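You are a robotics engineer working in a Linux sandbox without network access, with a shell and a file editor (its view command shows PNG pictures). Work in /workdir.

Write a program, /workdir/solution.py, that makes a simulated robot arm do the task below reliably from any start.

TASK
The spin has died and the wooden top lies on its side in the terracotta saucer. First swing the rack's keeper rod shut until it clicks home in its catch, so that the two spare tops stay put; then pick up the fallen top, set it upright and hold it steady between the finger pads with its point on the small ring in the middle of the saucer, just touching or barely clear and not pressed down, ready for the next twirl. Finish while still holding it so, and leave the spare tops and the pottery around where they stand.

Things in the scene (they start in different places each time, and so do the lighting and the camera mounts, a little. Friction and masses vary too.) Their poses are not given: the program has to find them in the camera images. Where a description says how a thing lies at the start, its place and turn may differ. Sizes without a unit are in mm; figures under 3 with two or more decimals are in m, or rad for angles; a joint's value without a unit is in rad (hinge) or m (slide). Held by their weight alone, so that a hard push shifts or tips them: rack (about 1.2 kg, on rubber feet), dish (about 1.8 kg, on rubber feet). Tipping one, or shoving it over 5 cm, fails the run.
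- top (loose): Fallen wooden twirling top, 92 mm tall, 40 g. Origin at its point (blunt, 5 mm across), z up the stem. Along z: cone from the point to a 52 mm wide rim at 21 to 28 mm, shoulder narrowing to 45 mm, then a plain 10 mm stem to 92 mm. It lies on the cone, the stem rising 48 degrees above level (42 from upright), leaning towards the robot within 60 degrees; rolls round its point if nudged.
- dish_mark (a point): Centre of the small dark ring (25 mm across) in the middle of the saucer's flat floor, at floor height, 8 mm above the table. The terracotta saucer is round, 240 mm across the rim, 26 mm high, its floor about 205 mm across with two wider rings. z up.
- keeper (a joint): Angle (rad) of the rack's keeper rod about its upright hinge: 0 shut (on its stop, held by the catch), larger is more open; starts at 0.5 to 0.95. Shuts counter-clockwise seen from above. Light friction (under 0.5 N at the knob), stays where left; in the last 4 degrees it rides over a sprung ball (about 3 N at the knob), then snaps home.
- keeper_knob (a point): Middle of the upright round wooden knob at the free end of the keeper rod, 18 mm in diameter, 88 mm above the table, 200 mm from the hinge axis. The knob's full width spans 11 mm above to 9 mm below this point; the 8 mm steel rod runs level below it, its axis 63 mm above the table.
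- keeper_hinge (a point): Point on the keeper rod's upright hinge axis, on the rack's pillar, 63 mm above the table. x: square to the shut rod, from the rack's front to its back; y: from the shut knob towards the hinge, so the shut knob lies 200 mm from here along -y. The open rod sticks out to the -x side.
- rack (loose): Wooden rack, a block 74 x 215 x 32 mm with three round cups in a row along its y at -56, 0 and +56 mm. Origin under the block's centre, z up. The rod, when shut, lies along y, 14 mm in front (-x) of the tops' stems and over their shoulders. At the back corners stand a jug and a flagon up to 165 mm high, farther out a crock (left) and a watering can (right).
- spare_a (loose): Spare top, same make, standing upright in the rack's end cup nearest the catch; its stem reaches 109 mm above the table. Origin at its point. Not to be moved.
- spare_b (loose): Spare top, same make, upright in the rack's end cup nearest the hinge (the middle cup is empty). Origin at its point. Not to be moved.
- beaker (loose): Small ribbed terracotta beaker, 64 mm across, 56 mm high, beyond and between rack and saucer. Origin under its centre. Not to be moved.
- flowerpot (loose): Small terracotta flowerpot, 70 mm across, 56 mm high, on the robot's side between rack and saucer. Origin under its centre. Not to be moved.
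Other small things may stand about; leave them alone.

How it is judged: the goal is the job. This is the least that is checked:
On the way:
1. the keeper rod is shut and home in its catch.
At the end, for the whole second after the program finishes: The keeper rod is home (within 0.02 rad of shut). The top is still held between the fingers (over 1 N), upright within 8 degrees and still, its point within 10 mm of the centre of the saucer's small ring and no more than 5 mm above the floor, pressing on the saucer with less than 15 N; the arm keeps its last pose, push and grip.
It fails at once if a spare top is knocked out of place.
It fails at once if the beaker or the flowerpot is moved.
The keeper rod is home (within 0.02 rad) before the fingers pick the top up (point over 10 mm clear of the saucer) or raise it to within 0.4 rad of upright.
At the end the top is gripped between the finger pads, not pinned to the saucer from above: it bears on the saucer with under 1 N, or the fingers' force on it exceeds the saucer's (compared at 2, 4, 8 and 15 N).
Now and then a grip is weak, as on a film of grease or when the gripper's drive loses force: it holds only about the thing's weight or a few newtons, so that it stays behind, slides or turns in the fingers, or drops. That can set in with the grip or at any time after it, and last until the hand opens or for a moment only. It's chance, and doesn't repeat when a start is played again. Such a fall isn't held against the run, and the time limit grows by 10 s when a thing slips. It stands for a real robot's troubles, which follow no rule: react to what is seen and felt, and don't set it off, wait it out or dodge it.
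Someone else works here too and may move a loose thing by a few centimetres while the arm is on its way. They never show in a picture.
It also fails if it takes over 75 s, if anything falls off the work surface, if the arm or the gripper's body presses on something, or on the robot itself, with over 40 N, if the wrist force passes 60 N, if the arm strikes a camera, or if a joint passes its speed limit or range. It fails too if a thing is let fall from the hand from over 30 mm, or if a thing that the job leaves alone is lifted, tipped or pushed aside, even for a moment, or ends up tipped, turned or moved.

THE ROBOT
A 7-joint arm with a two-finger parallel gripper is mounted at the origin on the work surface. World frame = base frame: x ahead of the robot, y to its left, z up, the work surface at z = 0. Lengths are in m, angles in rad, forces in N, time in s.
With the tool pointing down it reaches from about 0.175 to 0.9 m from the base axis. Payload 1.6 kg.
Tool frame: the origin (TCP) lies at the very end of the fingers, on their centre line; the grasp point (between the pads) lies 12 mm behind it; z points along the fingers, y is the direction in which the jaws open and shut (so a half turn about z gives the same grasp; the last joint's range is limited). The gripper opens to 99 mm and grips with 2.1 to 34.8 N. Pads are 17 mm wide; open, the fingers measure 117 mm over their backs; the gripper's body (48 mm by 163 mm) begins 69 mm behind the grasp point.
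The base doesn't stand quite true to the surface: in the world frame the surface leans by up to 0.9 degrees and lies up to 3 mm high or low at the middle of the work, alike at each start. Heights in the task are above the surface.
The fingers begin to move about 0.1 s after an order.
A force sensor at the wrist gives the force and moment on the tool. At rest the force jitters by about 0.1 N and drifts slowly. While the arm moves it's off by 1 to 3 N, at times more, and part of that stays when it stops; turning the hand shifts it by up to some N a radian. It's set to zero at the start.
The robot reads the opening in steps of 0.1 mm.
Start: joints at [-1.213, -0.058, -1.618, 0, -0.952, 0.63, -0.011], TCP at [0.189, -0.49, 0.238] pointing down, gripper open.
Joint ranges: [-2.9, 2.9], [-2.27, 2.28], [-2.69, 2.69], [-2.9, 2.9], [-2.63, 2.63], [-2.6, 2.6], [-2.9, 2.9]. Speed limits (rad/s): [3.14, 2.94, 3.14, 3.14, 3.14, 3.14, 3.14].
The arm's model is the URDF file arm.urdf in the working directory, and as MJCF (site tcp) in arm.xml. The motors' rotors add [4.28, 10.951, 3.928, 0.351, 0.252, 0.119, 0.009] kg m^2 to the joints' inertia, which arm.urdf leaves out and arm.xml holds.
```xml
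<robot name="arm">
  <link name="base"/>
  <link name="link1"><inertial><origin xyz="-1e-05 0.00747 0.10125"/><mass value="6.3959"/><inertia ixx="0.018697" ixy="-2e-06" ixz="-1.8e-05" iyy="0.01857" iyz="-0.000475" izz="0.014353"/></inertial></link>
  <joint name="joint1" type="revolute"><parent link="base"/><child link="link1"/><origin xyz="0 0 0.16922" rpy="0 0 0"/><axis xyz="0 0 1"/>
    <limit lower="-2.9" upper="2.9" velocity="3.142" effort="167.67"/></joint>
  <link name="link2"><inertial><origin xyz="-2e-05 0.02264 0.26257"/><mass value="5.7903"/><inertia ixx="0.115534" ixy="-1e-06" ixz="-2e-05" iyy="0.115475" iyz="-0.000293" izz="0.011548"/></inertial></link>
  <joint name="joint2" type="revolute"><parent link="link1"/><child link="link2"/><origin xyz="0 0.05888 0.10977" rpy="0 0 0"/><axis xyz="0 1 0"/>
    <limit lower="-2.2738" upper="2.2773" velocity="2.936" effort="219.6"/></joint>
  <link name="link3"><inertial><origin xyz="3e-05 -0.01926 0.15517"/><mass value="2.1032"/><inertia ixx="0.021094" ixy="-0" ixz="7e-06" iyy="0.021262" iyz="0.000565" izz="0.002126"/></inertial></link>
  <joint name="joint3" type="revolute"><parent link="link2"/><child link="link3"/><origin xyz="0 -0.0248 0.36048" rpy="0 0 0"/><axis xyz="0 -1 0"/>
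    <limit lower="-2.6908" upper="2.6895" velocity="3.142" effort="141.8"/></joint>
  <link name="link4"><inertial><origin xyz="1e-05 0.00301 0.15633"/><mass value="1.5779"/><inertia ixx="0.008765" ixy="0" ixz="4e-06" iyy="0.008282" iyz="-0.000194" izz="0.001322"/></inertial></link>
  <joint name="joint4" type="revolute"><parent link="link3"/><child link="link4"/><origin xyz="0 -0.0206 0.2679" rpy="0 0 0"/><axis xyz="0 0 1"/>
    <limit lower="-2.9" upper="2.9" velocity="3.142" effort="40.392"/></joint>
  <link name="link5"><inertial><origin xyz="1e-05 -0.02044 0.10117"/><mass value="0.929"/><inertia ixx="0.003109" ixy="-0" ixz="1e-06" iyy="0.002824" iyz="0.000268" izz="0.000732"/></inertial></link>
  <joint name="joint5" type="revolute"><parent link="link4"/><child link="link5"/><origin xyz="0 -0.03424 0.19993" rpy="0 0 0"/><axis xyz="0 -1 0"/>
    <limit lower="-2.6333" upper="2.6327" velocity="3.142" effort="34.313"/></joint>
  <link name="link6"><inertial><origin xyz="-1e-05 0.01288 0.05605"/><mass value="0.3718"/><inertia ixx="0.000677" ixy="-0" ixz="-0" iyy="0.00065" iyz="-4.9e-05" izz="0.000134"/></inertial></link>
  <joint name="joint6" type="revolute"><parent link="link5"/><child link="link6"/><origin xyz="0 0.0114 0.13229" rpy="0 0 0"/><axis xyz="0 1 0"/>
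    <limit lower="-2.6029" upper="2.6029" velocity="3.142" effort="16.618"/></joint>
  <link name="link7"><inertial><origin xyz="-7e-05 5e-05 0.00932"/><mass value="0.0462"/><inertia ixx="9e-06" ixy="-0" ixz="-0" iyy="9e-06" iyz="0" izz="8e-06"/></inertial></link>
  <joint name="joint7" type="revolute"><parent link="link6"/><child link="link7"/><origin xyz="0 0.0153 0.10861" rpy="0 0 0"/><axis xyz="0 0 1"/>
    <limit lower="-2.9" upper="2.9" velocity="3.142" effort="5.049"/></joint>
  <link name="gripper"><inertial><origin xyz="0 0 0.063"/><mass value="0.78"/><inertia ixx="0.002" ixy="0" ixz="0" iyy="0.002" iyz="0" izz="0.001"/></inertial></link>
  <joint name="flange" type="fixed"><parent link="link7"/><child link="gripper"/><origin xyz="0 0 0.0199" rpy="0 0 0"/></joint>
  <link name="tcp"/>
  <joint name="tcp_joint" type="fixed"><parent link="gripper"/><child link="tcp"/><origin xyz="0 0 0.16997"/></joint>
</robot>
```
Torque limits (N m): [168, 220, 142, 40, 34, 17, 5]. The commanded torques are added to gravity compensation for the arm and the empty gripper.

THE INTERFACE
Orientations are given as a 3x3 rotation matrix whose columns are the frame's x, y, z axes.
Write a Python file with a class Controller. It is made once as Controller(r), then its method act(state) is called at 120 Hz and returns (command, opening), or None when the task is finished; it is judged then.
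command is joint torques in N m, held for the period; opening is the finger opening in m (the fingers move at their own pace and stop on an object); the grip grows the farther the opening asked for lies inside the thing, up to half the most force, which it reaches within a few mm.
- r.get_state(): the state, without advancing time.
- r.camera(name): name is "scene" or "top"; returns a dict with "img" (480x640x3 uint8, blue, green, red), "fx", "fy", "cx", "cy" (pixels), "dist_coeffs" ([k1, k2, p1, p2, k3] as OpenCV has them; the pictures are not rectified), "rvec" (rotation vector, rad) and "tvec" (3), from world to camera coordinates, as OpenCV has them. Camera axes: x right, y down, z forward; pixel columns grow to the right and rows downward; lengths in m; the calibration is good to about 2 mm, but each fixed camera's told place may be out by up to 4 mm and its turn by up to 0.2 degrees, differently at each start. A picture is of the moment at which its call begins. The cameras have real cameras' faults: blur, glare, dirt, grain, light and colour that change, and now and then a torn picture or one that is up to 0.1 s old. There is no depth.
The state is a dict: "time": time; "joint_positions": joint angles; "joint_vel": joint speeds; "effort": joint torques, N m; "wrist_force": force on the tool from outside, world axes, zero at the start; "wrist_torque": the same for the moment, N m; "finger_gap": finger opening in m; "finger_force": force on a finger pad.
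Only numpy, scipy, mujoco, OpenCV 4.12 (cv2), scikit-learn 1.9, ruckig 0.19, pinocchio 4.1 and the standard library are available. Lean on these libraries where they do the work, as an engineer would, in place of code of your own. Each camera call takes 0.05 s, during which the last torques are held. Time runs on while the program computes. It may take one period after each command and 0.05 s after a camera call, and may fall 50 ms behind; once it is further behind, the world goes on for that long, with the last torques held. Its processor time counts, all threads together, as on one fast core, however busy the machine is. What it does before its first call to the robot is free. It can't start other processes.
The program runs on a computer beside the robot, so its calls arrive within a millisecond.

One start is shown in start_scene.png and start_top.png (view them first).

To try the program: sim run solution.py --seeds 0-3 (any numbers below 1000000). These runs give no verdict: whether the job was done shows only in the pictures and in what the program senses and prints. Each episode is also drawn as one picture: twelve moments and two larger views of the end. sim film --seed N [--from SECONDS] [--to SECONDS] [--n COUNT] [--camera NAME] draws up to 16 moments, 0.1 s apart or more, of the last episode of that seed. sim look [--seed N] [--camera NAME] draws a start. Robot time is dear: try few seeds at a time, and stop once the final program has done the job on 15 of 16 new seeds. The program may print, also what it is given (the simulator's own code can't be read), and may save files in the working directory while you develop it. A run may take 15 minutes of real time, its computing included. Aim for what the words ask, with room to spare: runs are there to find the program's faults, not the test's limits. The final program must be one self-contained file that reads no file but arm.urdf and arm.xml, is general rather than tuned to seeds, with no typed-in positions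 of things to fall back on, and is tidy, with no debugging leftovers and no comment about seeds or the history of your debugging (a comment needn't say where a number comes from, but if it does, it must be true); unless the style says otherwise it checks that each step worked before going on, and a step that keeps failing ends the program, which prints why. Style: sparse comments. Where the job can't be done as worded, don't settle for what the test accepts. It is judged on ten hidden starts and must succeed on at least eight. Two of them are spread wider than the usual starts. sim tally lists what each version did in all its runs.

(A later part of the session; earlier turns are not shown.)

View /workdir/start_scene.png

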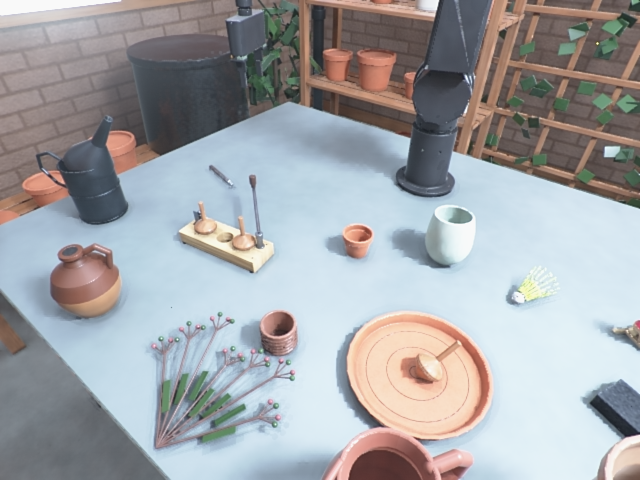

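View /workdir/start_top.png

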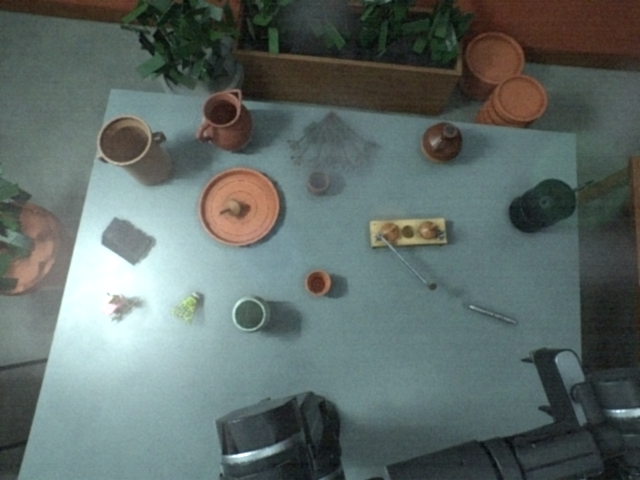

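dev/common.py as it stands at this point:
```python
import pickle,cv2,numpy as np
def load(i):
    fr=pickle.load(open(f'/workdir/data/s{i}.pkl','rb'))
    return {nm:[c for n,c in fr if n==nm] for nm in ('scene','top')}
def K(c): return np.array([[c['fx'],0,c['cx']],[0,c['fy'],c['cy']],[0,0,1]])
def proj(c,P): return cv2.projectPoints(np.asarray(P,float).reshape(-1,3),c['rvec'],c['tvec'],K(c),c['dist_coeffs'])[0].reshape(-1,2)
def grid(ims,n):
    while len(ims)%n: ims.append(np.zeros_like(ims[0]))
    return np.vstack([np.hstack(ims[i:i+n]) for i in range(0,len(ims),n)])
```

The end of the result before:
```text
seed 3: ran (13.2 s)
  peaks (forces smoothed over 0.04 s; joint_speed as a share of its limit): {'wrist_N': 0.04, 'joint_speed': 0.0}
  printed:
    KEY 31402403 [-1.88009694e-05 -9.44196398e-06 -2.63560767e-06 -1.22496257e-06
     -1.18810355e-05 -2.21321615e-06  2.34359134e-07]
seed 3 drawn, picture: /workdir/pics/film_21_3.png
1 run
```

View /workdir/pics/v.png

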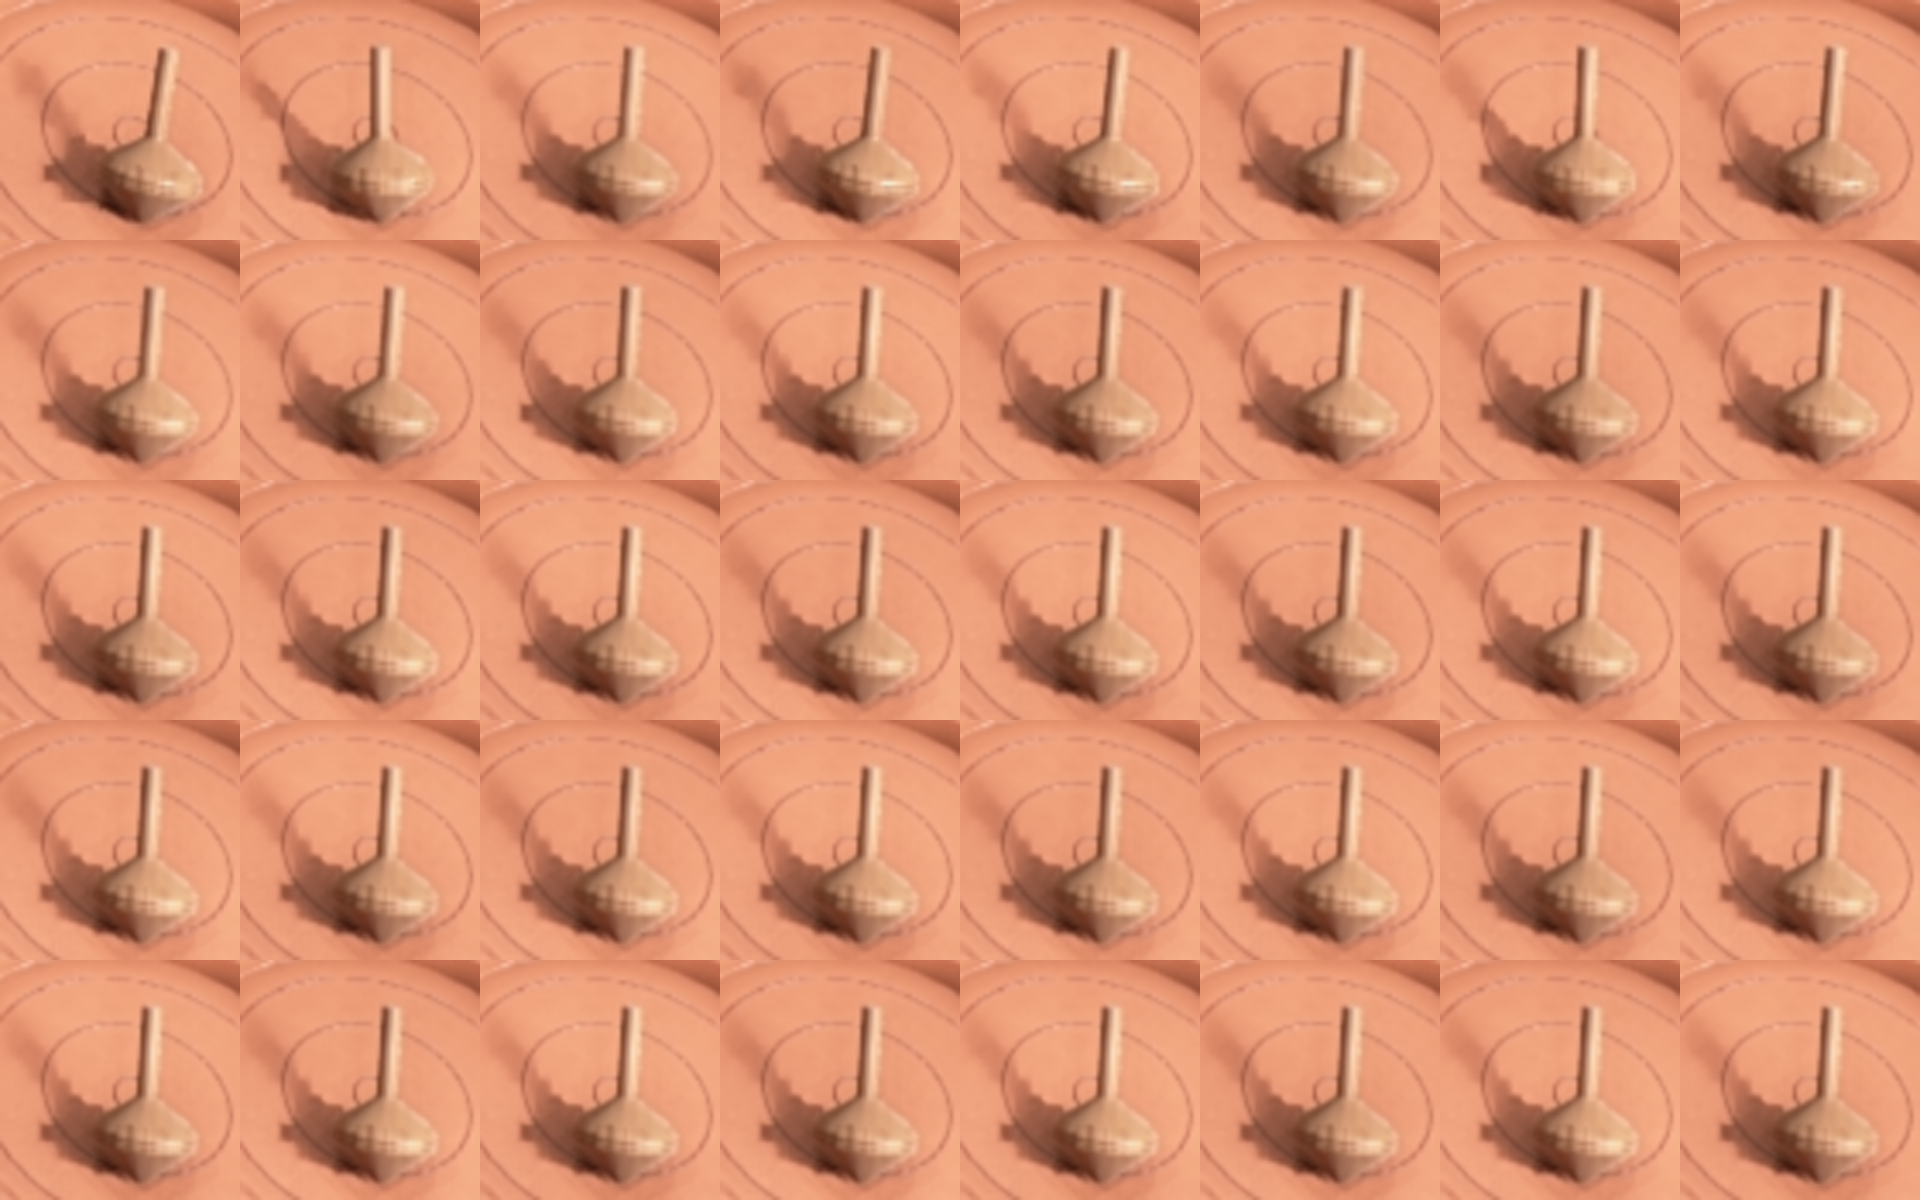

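```bash
cd /workdir/dev; cat > feat.py <<'E'
from common import *
P=[[.488,-.11],[.592,.294],[.508,-.298],[.48,.27],[.592,-.19],[.54,.098],[.5,-.27],[.608,.222],[.54,-.238],[.516,.242],[.54,-.202],[.504,-.302],[.58,.23],[.612,.222],[.54,.098],[.536,-.146],[.552,.15],[.512,-.19],[.548,.334],[.592,.226]]
for nm,w in (('scene',65),('top',45)):
  out=[]
  for i in range(20):
    c=load(i)[nm][-1]; u=proj(c,P[i]+[.03])[0]
    cr=cv2.getRectSubPix(c['img'],(2*w,2*w),tuple(u.round())).astype('f')
    cr=cv2.GaussianBlur(cr,(0,0),.6)
    L=np.log(cr+4); h=w//2
    a=L[...,1]-L[...,2]; b=L[...,0]-L[...,1]
    ma,mb=np.median(a[h:-h,h:-h]),np.median(b[h:-h,h:-h])
    hue=(cr[...,1]-cr[...,0])/np.maximum(cr[...,2]-cr[...,0],8); mh=np.median(hue[h:-h,h:-h])
    for f in (128+(a-ma)*500,128+(hue-mh)*400): out.append(cv2.resize(f.clip(0,255).astype('u1'),(250,250),interpolation=cv2.INTER_CUBIC))
  cv2.imwrite(f'../pics/f_{nm}.png',grid(out,8))
out=[]
for i,q in ((8,[.58,.13,.06]),(6,[.59,.1,.06]),(17,[.59,.1,.06]),(15,[.58,.12,.06]),(1,[.56,-.3,.06]),(14,[.58,-.29,.06])):
    d=load(i); im=np.mean([c['img'] for c in d['scene']],0).astype('u1'); u=proj(d['scene'][0],q)[0]
    out.append(cv2.resize(cv2.getRectSubPix(im,(60,60),tuple(u.round())),(600,600),interpolation=cv2.INTER_CUBIC))
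cv2.imwrite('../pics/v.png',grid(out,3))
E
python3 feat.py
```

View /workdir/pics/f_scene.png

View /workdir/pics/f_top.png

View /workdir/pics/v.png

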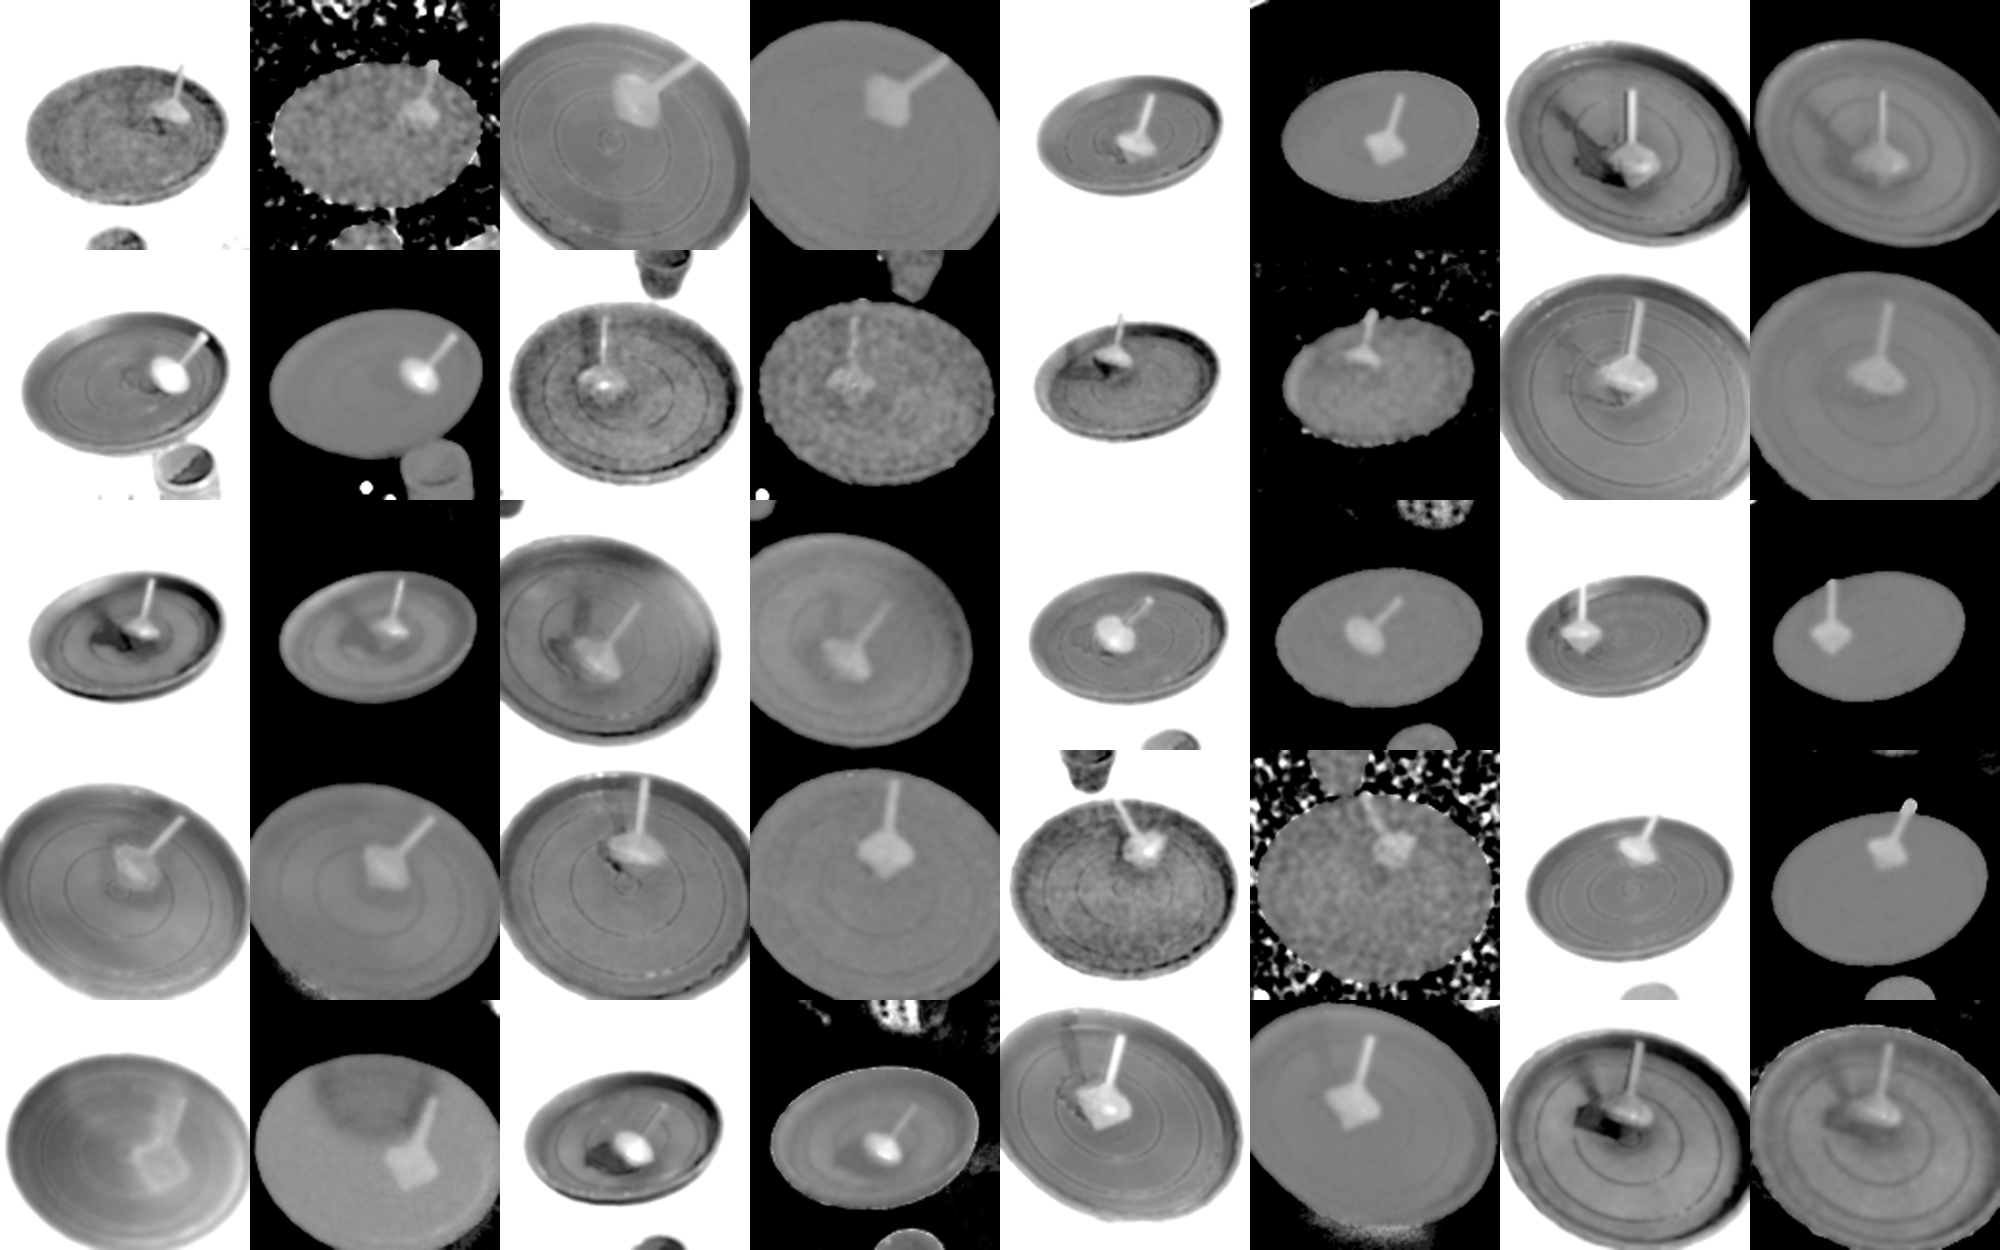

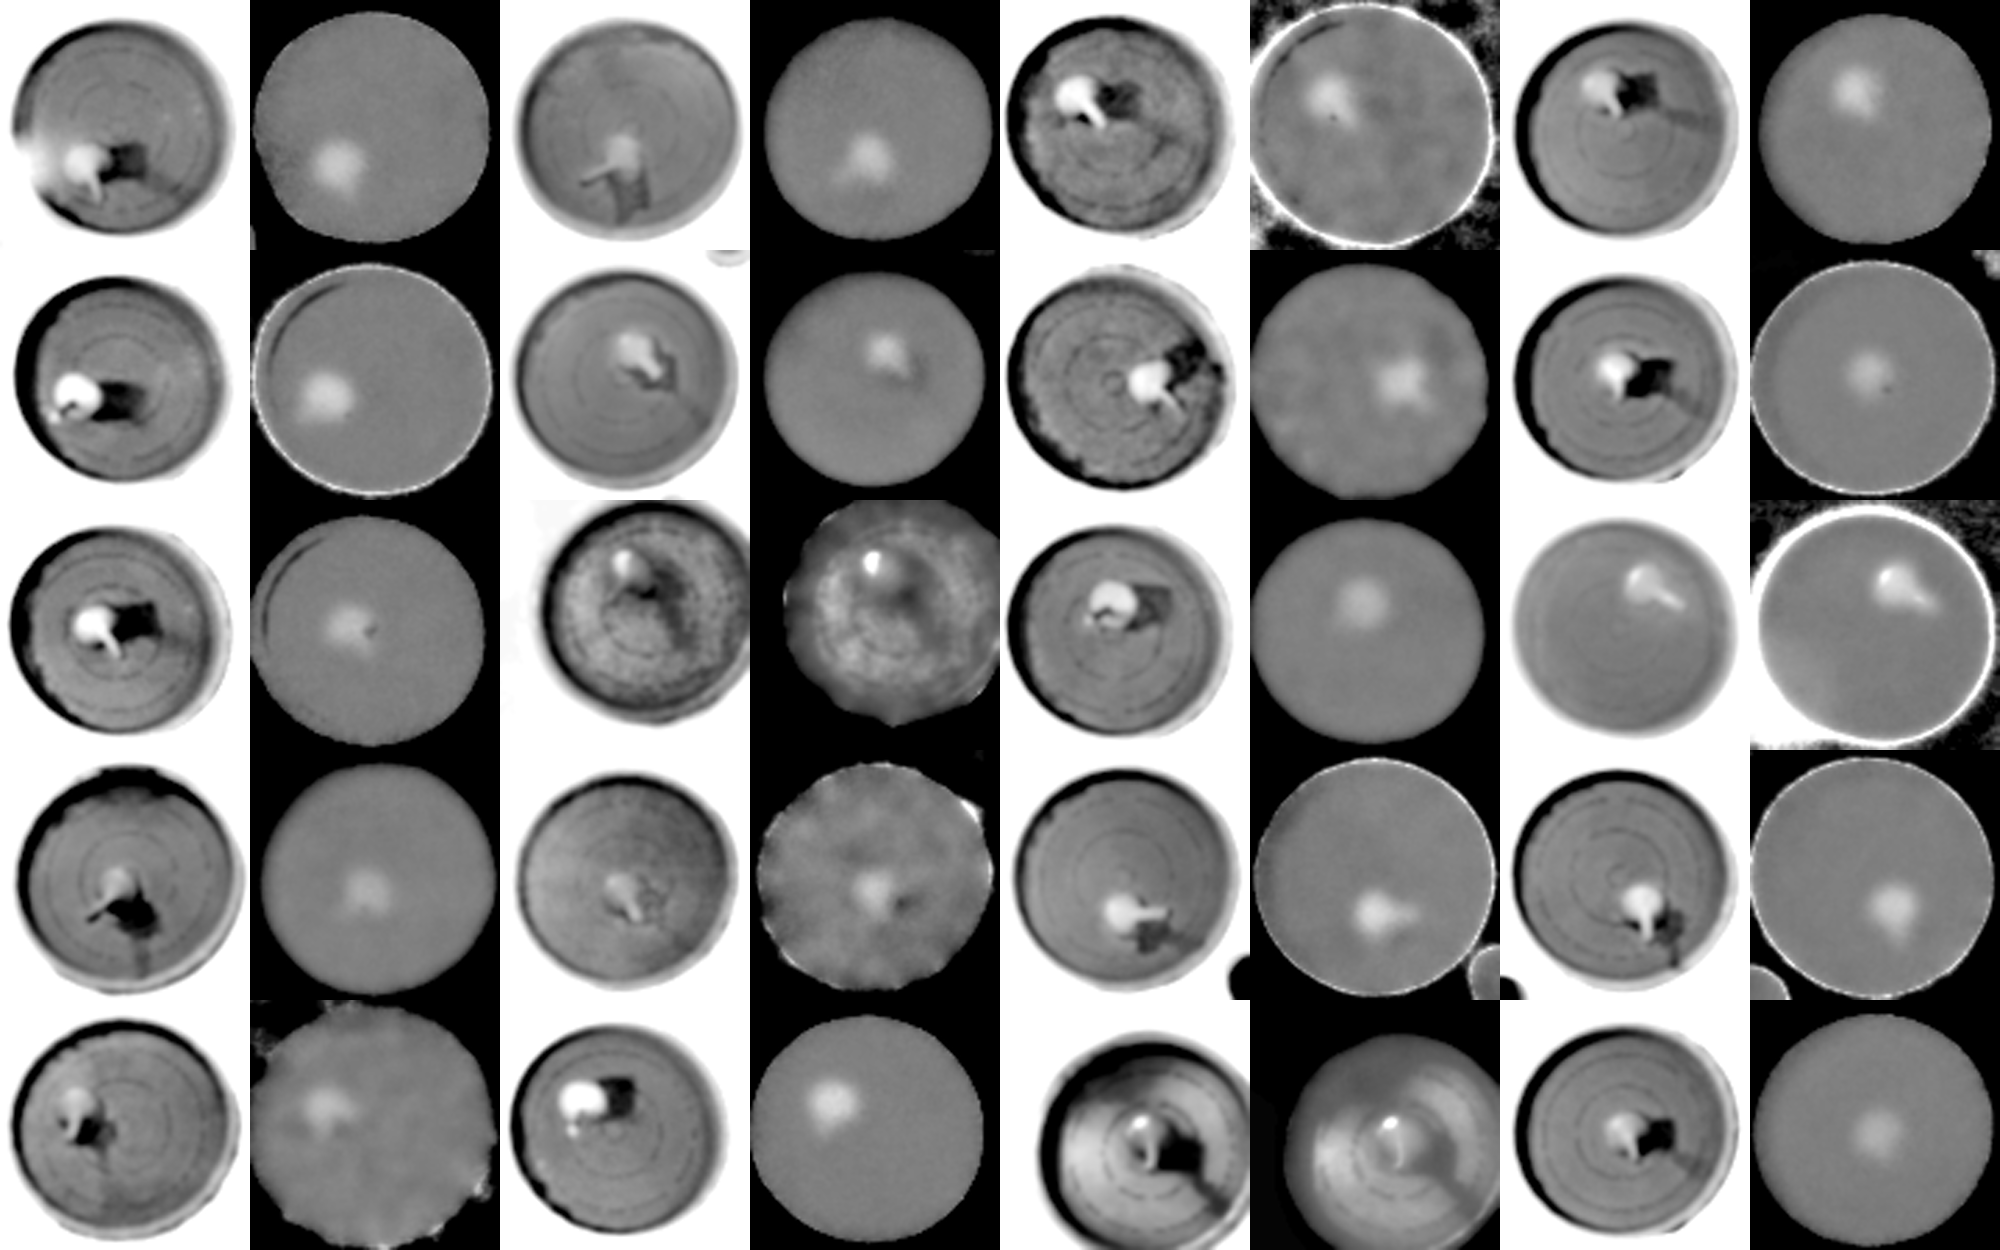

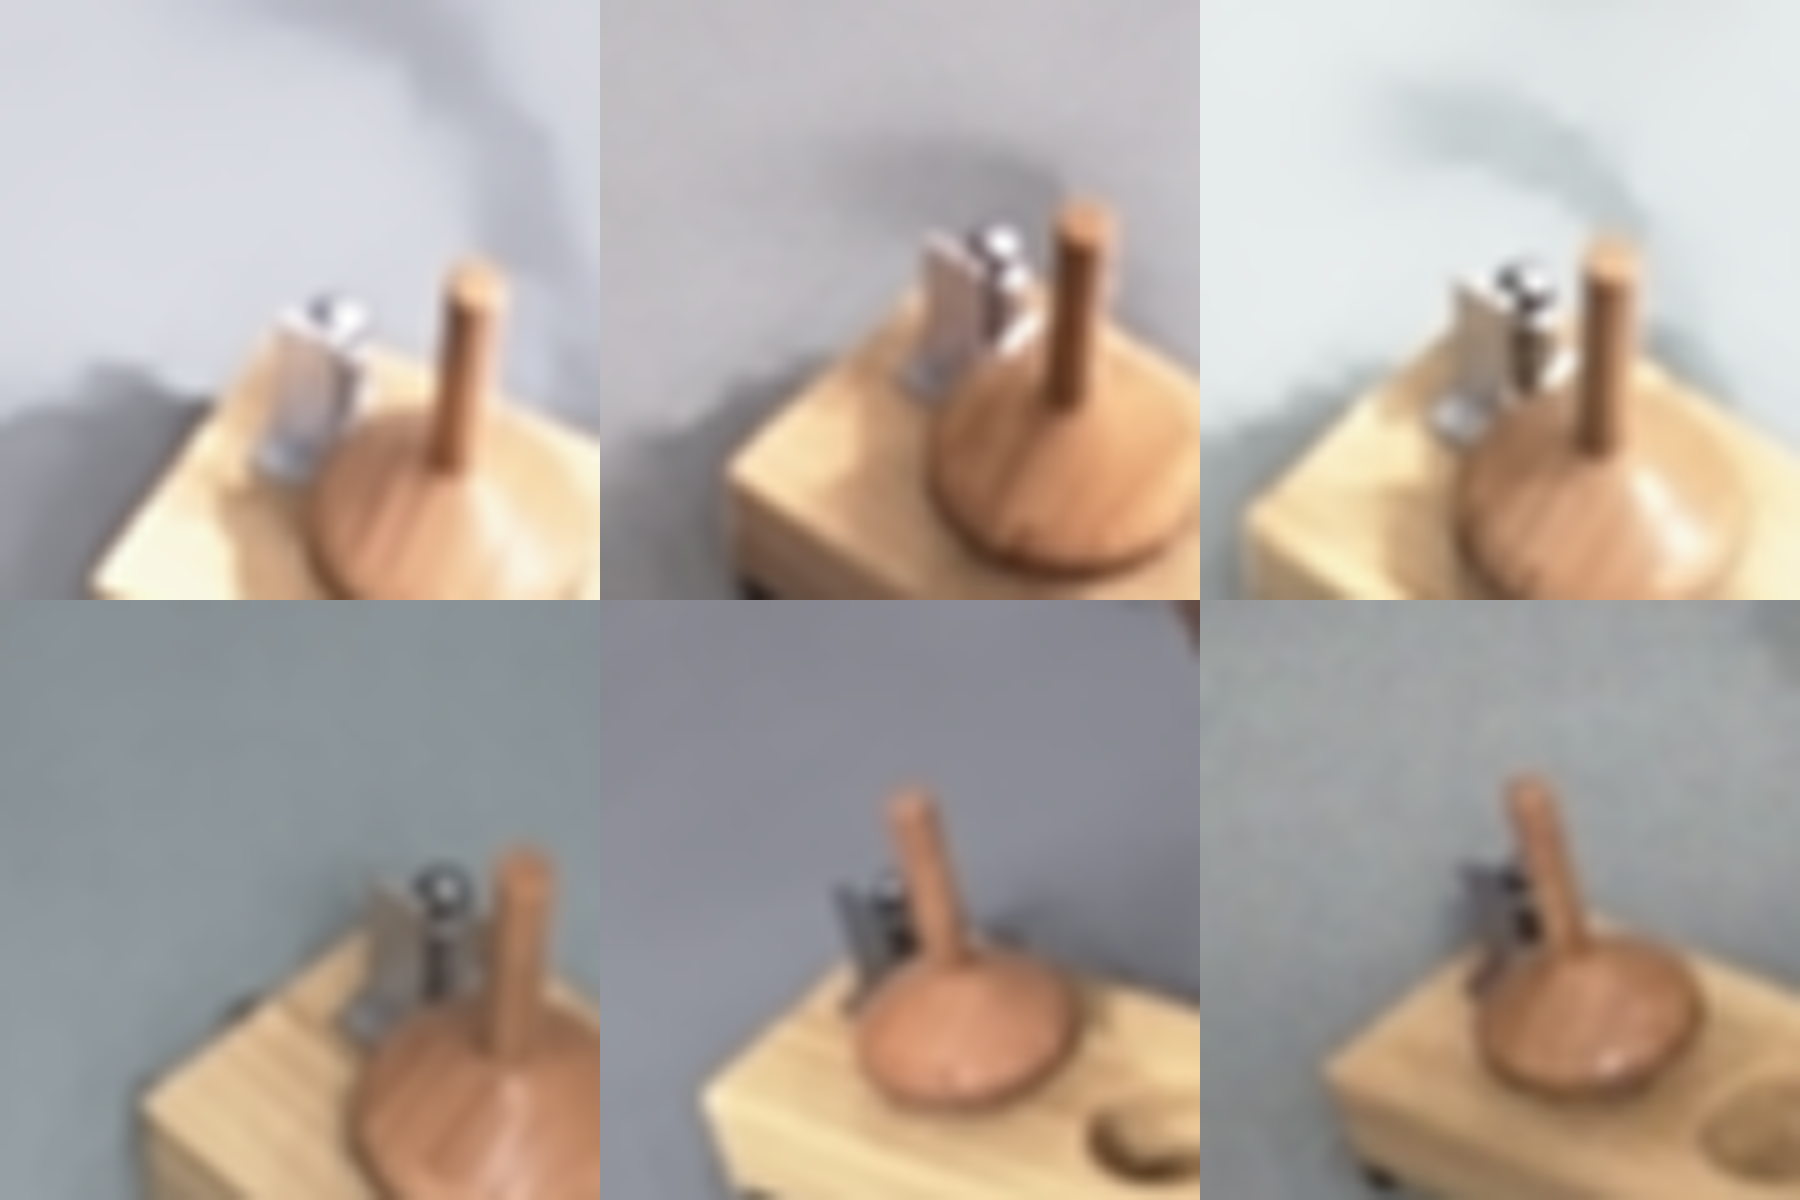

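```bash
cd /workdir/dev; cat > vis.py <<'E'
import cv2
import numpy as np
from scipy.optimize import least_squares
from scipy.spatial.transform import Rotation

cv2.setNumThreads(1)

UP = np.array([0.0, 0.0, 1.0])
FLOOR = 0.008
RIM_RADIUS, RIM_HEIGHT = 0.120, 0.026
RINGS = (0.0125, 0.046, 0.085)
LEAN = np.radians(42)
BODY = ((0.0, 0.0025), (0.021, 0.026), (0.028, 0.026), (0.043, 0.007))
STEM = ((0.043, 0.005), (0.092, 0.005))
KNOB = ((0.070, 0.005), (0.079, 0.009), (0.099, 0.009))
KNOB_HEIGHT, ROD = 0.088, 0.200
HINGE = np.array([-0.014, 0.092, 0.0])
CUPS = np.array([[0.0, -0.056, 0.017], [0.0, 0.056, 0.017]])
BLOCK = np.array([[x, y, z] for x in (-0.037, 0.037) for y in (-0.1075, 0.1075) for z in (0.004, 0.032)])


class Failure(Exception):
    pass


def unit(v):
    return v / np.linalg.norm(v)


def turn(vector):
    return Rotation.from_rotvec(vector).as_matrix()


def heading(angle):
    return np.array([np.cos(angle), np.sin(angle), 0.0])


CIRCLE = np.array([heading(a) for a in np.linspace(0, 2 * np.pi, 20, endpoint=False)])


def lathe(profile, origin, axis=UP):
    """Points on a solid of revolution whose profile is given as (height, radius) pairs."""
    u = unit(np.array([1.0, 0, 0]) - axis[0] * axis)
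    ring = CIRCLE[:, :2] @ np.array([u, np.cross(axis, u)])
    return np.vstack([origin + h * axis + r * ring for h, r in profile])


def top_parts(point, axis):
    return [lathe(BODY, point, axis), lathe(STEM, point, axis)]


def blur(image, sigma):
    return cv2.GaussianBlur(image, (0, 0), sigma)


class View:
    """Several pictures from one camera, merged into one."""

    def __init__(self, shots):
        c = shots[0]
        stack = np.array([s["img"] for s in shots])
        total = stack.sum(0, dtype=np.float32) - stack.max(0) - stack.min(0)
        self.img = total / (len(shots) - 2)
        self.K = np.array([[c["fx"], 0, c["cx"]], [0, c["fy"], c["cy"]], [0, 0, 1.0]])
        self.dist, self.rvec, self.tvec = (np.asarray(c[k], float) for k in ("dist_coeffs", "rvec", "tvec"))
        self.R = turn(self.rvec)
        self.eye = -self.R.T @ self.tvec
        b, _, r = cv2.split(self.img)
        self.warmth = (r - b) / (r + b + 10)

    def project(self, points):
        points = np.asarray(points, float).reshape(-1, 3)
        return cv2.projectPoints(points, self.rvec, self.tvec, self.K, self.dist)[0][:, 0]

    def plan(self, image, corner, step, shape):
        """The image laid on a level plane: rows run along x and columns along y from the corner."""
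        H = np.column_stack([self.R[:, 1] * step, self.R[:, 0] * step, self.R @ corner + self.tvec])
        maps = cv2.initUndistortRectifyMap(self.K, self.dist, np.linalg.inv(H), np.eye(3), shape[::-1], cv2.CV_32FC1)
        return cv2.remap(image, *maps, cv2.INTER_LINEAR, borderMode=cv2.BORDER_REPLICATE)

    def pixels(self, parts, margin):
        """Pixels (column, row) within the margin of the parts' outline or inside it."""
        mask = np.zeros(self.warmth.shape, np.uint8)
        for part in parts:
            hull = cv2.convexHull(self.project(part).round().astype(np.int32))
            cv2.fillConvexPoly(mask, hull, 1)
            cv2.polylines(mask, [hull], True, 1, 2 * margin + 1)
        found = cv2.findNonZero(mask)
        if found is None:
            raise Failure("the thing sought is out of the picture")
        return found[:, 0]

    def distance(self, parts, px):
        """Signed distance, in pixels, from the outline of a union of convex parts."""
        best = np.full(len(px), np.inf)
        for part in parts:
            uv = self.project(part)
            hull = uv[cv2.convexHull(uv.astype(np.float32), returnPoints=False)[:, 0]]
            edge = np.roll(hull, -1, 0) - hull
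            normal = edge[:, ::-1] * (1, -1) / (np.hypot(*edge.T)[:, None] + 1e-12)
            best = np.minimum(best, (normal @ px.T - (normal * hull).sum(1)[:, None]).max(0))
        return best

    def cover(self, parts, px, soft):
        return 0.5 - 0.5 * np.tanh(self.distance(parts, px) / soft)


def at(image, px):
    return image[px[:, 1], px[:, 0]]


def peak(score):
    """Sub-pixel (row, column) of the maximum."""
    i, j = np.unravel_index(score[1:-1, 1:-1].argmax(), np.subtract(score.shape, 2))
    lines = score[i:i + 3, j + 1], score[i + 1, j:j + 3]
    return np.array([i, j]) + 1 + [np.clip((a - c) / min(2 * (a - 2 * b + c), -1e-12), -1, 1) for a, b, c in lines]


def survey(views):
    """Rough saucer centre and rack pose (x, y, yaw) from the warm-coloured patches on the table."""
    step, shape, corner = 0.005, (150, 240), np.array([0.15, -0.6, 0.028])
    warm = 0
    for view in views:
        w = view.plan(view.warmth, corner, step, shape)
        warm = warm + np.clip((w - np.median(w[20:110, 40:200])) / 0.2, 0, 1) / len(views)
    X, Y = np.mgrid[-31:32, -31:32] * step

    def match(image, inside, around):
        around = around & ~inside
        return cv2.filter2D(image, -1, inside / inside.sum() - around / around.sum(), borderType=cv2.BORDER_REPLICATE)

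    score = match(warm, np.hypot(X, Y) < RIM_RADIUS, np.hypot(X, Y) < 0.15)
    if score.max() < 0.35:
        raise Failure("the saucer was not found")
    cell = peak(score)
    warm = cv2.circle(warm, tuple(int(v) for v in cell[::-1]), int(0.13 / step), 0, -1)
    found = []
    for yaw in np.radians(np.arange(-60, 61, 5)):
        u, v = abs(X * np.cos(yaw) + Y * np.sin(yaw)), abs(Y * np.cos(yaw) - X * np.sin(yaw))
        score = match(warm, (u < 0.04) & (v < 0.11), (u < 0.07) & (v < 0.135))
        found.append((score.max(), *(corner[:2] + step * peak(score)), yaw))
    if max(found)[0] < 0.25:
        raise Failure("the rack was not found")
    return np.append(corner[:2] + step * cell, FLOOR), np.array(max(found)[1:])


def find_mark(view, guess, reach=0.02):
    """Centre of the saucer's rings at nominal floor height, and how clearly they stand out."""
    step, half = 0.001, int((RINGS[-1] + 0.005) / 0.001)
    n = half + int(reach / step)
    grey = np.log(view.img.mean(2) + 5)
    lines = np.clip(blur(grey, 1.5) - grey, -0.03, 0.03)
    lines = view.plan(lines, guess - (n * step, n * step, 0), step, (2 * n + 1, 2 * n + 1))
    radius = np.hypot(*np.mgrid[-half:half + 1, -half:half + 1]) * step
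    rings = sum(np.exp(-((radius - r) / 0.0012) ** 2) for r in RINGS).astype(np.float32)
    score = cv2.matchTemplate(lines, rings, cv2.TM_CCOEFF)
    return guess + np.append((peak(score) - (n - half)) * step, 0), score.max() / score.std()


def on_rack(pose, points):
    return points @ turn(pose[2] * UP).T + (pose[0], pose[1], 0)


def rack_parts(pose):
    return [on_rack(pose, BLOCK)] + [p for cup in on_rack(pose, CUPS) for p in top_parts(cup, UP)]


def knob_at(pose, angle, radius=ROD):
    return on_rack(pose, HINGE - radius * np.array([np.sin(angle), np.cos(angle), 0]))


def find_rack(view, pose, soft):
    """Rack pose on the nominal table, and the share of its outline's pixels that agree."""
    for margin, width in ((10, 2 * soft), (5, soft)):
        px = view.pixels(rack_parts(pose), margin)
        d, warm = view.distance(rack_parts(pose), px), at(view.warmth, px)
        table, wood = np.median(warm[d > 2]), np.percentile(warm[d < -2], 30)
        px, seen = px[d > -margin], np.clip((warm[d > -margin] - table) / max(wood - table, 0.02), 0, 1)
        fit = least_squares(lambda p: view.cover(rack_parts(p), px, width) - seen, pose, x_scale=(1, 1, 10),
                            loss="soft_l1", f_scale=0.3, xtol=1e-4, max_nfev=12)
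        pose = fit.x
    return pose, np.mean(abs(fit.fun) < 0.5)


def triangulate(views, points, height=None):
    """Where a point really is, given where each camera sees it at its nominal height."""
    A, b = np.outer(UP, UP) / 0.004 ** 2, UP * points[0][2] / 0.004 ** 2
    for view, point in zip(views, points):
        ray = unit(point - view.eye)
        across = (np.eye(3) - np.outer(ray, ray)) / 0.003 ** 2
        A, b = A + across, b + across @ point
    return np.linalg.solve(A, b)
E
cat > t1.py <<'E'
from common import *
from vis import *
import time
np.set_printoptions(precision=4,suppress=True,linewidth=200)
prof=0;res=[]
for i in range(20):
    d=load(i); t0=time.process_time(); V=[View(d['scene']),View(d['top'])]
    m,r=survey(V); t1=time.process_time()
    M=[find_mark(v,m) for v in V]; t2=time.process_time()
    Rk=[find_rack(v,r,s) for v,s in zip(V,(1.2,2))]; t3=time.process_time()
    print(i,m[:2],M[0][0][:2],((M[1][0]-M[0][0])*1e3)[:2].round(1),round(M[0][1],1),round(M[1][1],1),'|',r,Rk[0][0],((Rk[1][0]-Rk[0][0])*1e3).round(1),round(Rk[0][1],2),round(Rk[1][1],2),np.round([t1-t0,t2-t1,t3-t2],2))
    g=np.log(V[0].img.mean(2)+5); g=blur(g,1.5)-g
    p=V[0].plan(g,M[0][0]-(.12,.12,0),.0005,(481,481)); rad=np.hypot(*np.mgrid[-240:241,-240:241]).round().astype(int)
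    prof=prof+np.bincount(rad.ravel(),p.clip(-.05,.05).ravel())/np.bincount(rad.ravel())
    res.append((M,Rk))
print([(k*.5,round(prof[k],2)) for k in range(2,230) if prof[k]>.1])
pickle.dump(res,open('res.pkl','wb'))
E
OMP_NUM_THREADS=1 python3 t1.py
```

```text
0 [ 0.4886 -0.108 ] [ 0.471  -0.0917] [ 18.8 -15.1] 2.0 2.5 | [ 0.6014  0.1928 -0.2618] [ 0.5987  0.1917 -0.2173] [ 2.2  1.6 -0.1] 0.99 0.99 [0.07 0.02 0.1 ]
1 [0.5978 0.2897] [0.5994 0.2888] [-6.3  2.8] 3.3 3.7 | [ 0.5591 -0.2069  0.1745] [ 0.5618 -0.2106  0.1885] [-3.3  3.3  2.8] 0.99 1.0 [0.06 0.02 0.09]
2 [ 0.5056 -0.2915] [ 0.5167 -0.3115] [-29.3  22.4] 2.2 2.1 | [ 0.5829  0.1927 -0.1745] [ 0.5793  0.1958 -0.1879] [ 3.9 -4.5 -1.9] 0.99 0.99 [0.06 0.02 0.11]
3 [0.4813 0.2738] [0.4789 0.2759] [-1.5 -2.6] 3.6 4.1 | [ 0.5477 -0.2144  0.0873] [ 0.5446 -0.2113  0.0346] [ 2.7 -3.2 -7.7] 0.98 1.0 [0.06 0.02 0.1 ]
4 [ 0.5877 -0.1895] [ 0.6025 -0.2028] [-33.7  21.1] 1.9 2.0 | [ 0.6111  0.2021 -0.1745] [ 0.6094  0.2059 -0.1862] [  0.8  -4.3 -10.6] 0.98 0.99 [0.06 0.02 0.09]
5 [0.5449 0.1027] [0.5602 0.0896] [-17.3  13.5] 2.0 4.0 | [ 0.5443 -0.2139 -0.0873] [ 0.5425 -0.2182 -0.096 ] [ 2.6  3.5 -6.7] 0.98 0.99 [0.06 0.02 0.08]
6 [ 0.4963 -0.2673] [ 0.491 -0.27 ] [4.1 5.6] 1.8 2.2 | [ 0.5972  0.1939 -0.0873] [ 0.5947  0.195  -0.0574] [ 1.4 -0.6 -6.6] 0.99 0.99 [0.06 0.02 0.09]
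7 [0.6077 0.2264] [0.6247 0.2231] [-18.4   2.3] 2.0 3.3 | [ 0.5573 -0.192  -0.1745] [ 0.5542 -0.187  -0.1294] [ 4.5 -2.7 -2.9] 0.95 0.99 [0.05 0.02 0.09]
8 [ 0.5409 -0.2301] [ 0.5519 -0.2491] [-13.7  19.1] 2.6 2.3 | [0.5907 0.2244 0.0873] [0.5906 0.2286 0.1225] [ -5.2  -5.2 -10.5] 0.95 0.98 [0.06 0.02 0.09]
9 [0.5341 0.2166] [0.5315 0.2183] [5.5 1.9] 3.2 2.1 | [ 0.5846 -0.1845  0.0873] [ 0.5792 -0.1838  0.1161] [  7.5  -0.6 -17. ] 0.95 0.99 [0.06 0.02 0.1 ]
10 [ 0.539  -0.1947] [ 0.5575 -0.175 ] [-19.8 -19.9] 2.1 2.3 | [ 0.6134  0.1904 -0.1745] [ 0.6149  0.1931 -0.1552] [ -4.6  -5.2 -11.7] 0.98 0.99 [0.06 0.02 0.08]
11 [ 0.5064 -0.3034] [ 0.4864 -0.2959] [  3.4 -17.3] 2.3 2.1 | [ 0.5769  0.2015 -0.2618] [ 0.5758  0.2032 -0.2103] [-1.5  6.9  3.4] 0.98 0.75 [0.06 0.02 0.12]
12 [0.5838 0.2278] [0.5832 0.2271] [-2.5  4.6] 3.4 3.3 | [ 0.5619 -0.2205 -0.1745] [ 0.5607 -0.2223 -0.151 ] [-0.4  2.3 -0.6] 0.99 0.98 [0.06 0.02 0.08]
13 [0.6086 0.2222] [0.605  0.2218] [8.5 5.3] 2.9 3.6 | [ 0.5452 -0.1802 -0.1745] [ 0.5377 -0.1852 -0.1146] [10.4  3.7 -9.3] 0.98 0.99 [0.06 0.02 0.09]
14 [0.5435 0.1   ] [0.5407 0.0987] [2.7 1.4] 3.2 3.2 | [ 0.5804 -0.1999  0.1745] [ 0.5766 -0.2019  0.1565] [ 5.   0.3 -4.6] 0.99 0.99 [0.06 0.02 0.09]
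15 [ 0.5349 -0.1396] [ 0.5322 -0.1412] [ 4.8 -1.6] 3.4 3.6 | [ 0.6016  0.2197 -0.1745] [ 0.6009  0.2223 -0.2099] [-1.3 -4.4  3. ] 0.99 0.98 [0.06 0.02 0.09]
16 [0.5623 0.1579] [0.5632 0.1616] [-7.5 -7.2] 5.1 3.3 | [ 0.5781 -0.2354 -0.0873] [ 0.5796 -0.229  -0.0742] [ -6.8 -10.1  -4.1] 0.99 0.98 [0.06 0.02 0.09]
17 [ 0.5152 -0.1859] [ 0.5053 -0.1741] [  5.5 -10.5] 2.6 2.6 | [ 0.6084  0.188  -0.0873] [ 0.6105  0.1883 -0.0669] [-6.   0.7  1.4] 0.97 0.99 [0.07 0.02 0.1 ]
18 [0.5283 0.3109] [0.527  0.3134] [-3.1 -2.4] 2.7 2.9 | [ 0.5994 -0.203  -0.1745] [ 0.5995 -0.2007 -0.1889] [-0.3 -3.3 -5.2] 0.98 0.99 [0.06 0.02 0.09]
19 [0.5892 0.2283] [0.5862 0.228 ] [3.8 2.3] 3.7 4.1 | [ 0.5601 -0.1927 -0.1745] [ 0.5554 -0.1946 -0.1977] [ 7.   2.4 -0.5] 0.98 0.99 [0.06 0.02 0.1 ]
[(10.0, np.float64(0.18)), (10.5, np.float64(0.32)), (11.0, np.float64(0.39)), (11.5, np.float64(0.41)), (12.0, np.float64(0.39)), (12.5, np.float64(0.33)), (13.0, np.float64(0.21)), (49.0, np.float64(0.17)), (49.5, np.float64(0.32)), (50.0, np.float64(0.38)), (50.5, np.float64(0.4)), (51.0, np.float64(0.38)), (51.5, np.float64(0.31)), (52.0, np.float64(0.16)), (84.0, np.float64(0.25)), (84.5, np.float64(0.42)), (85.0, np.float64(0.5)), (85.5, np.float64(0.51)), (86.0, np.float64(0.48)), (86.5, np.float64(0.36)), (87.0, np.float64(0.16)), (109.5, np.float64(0.1))]
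```

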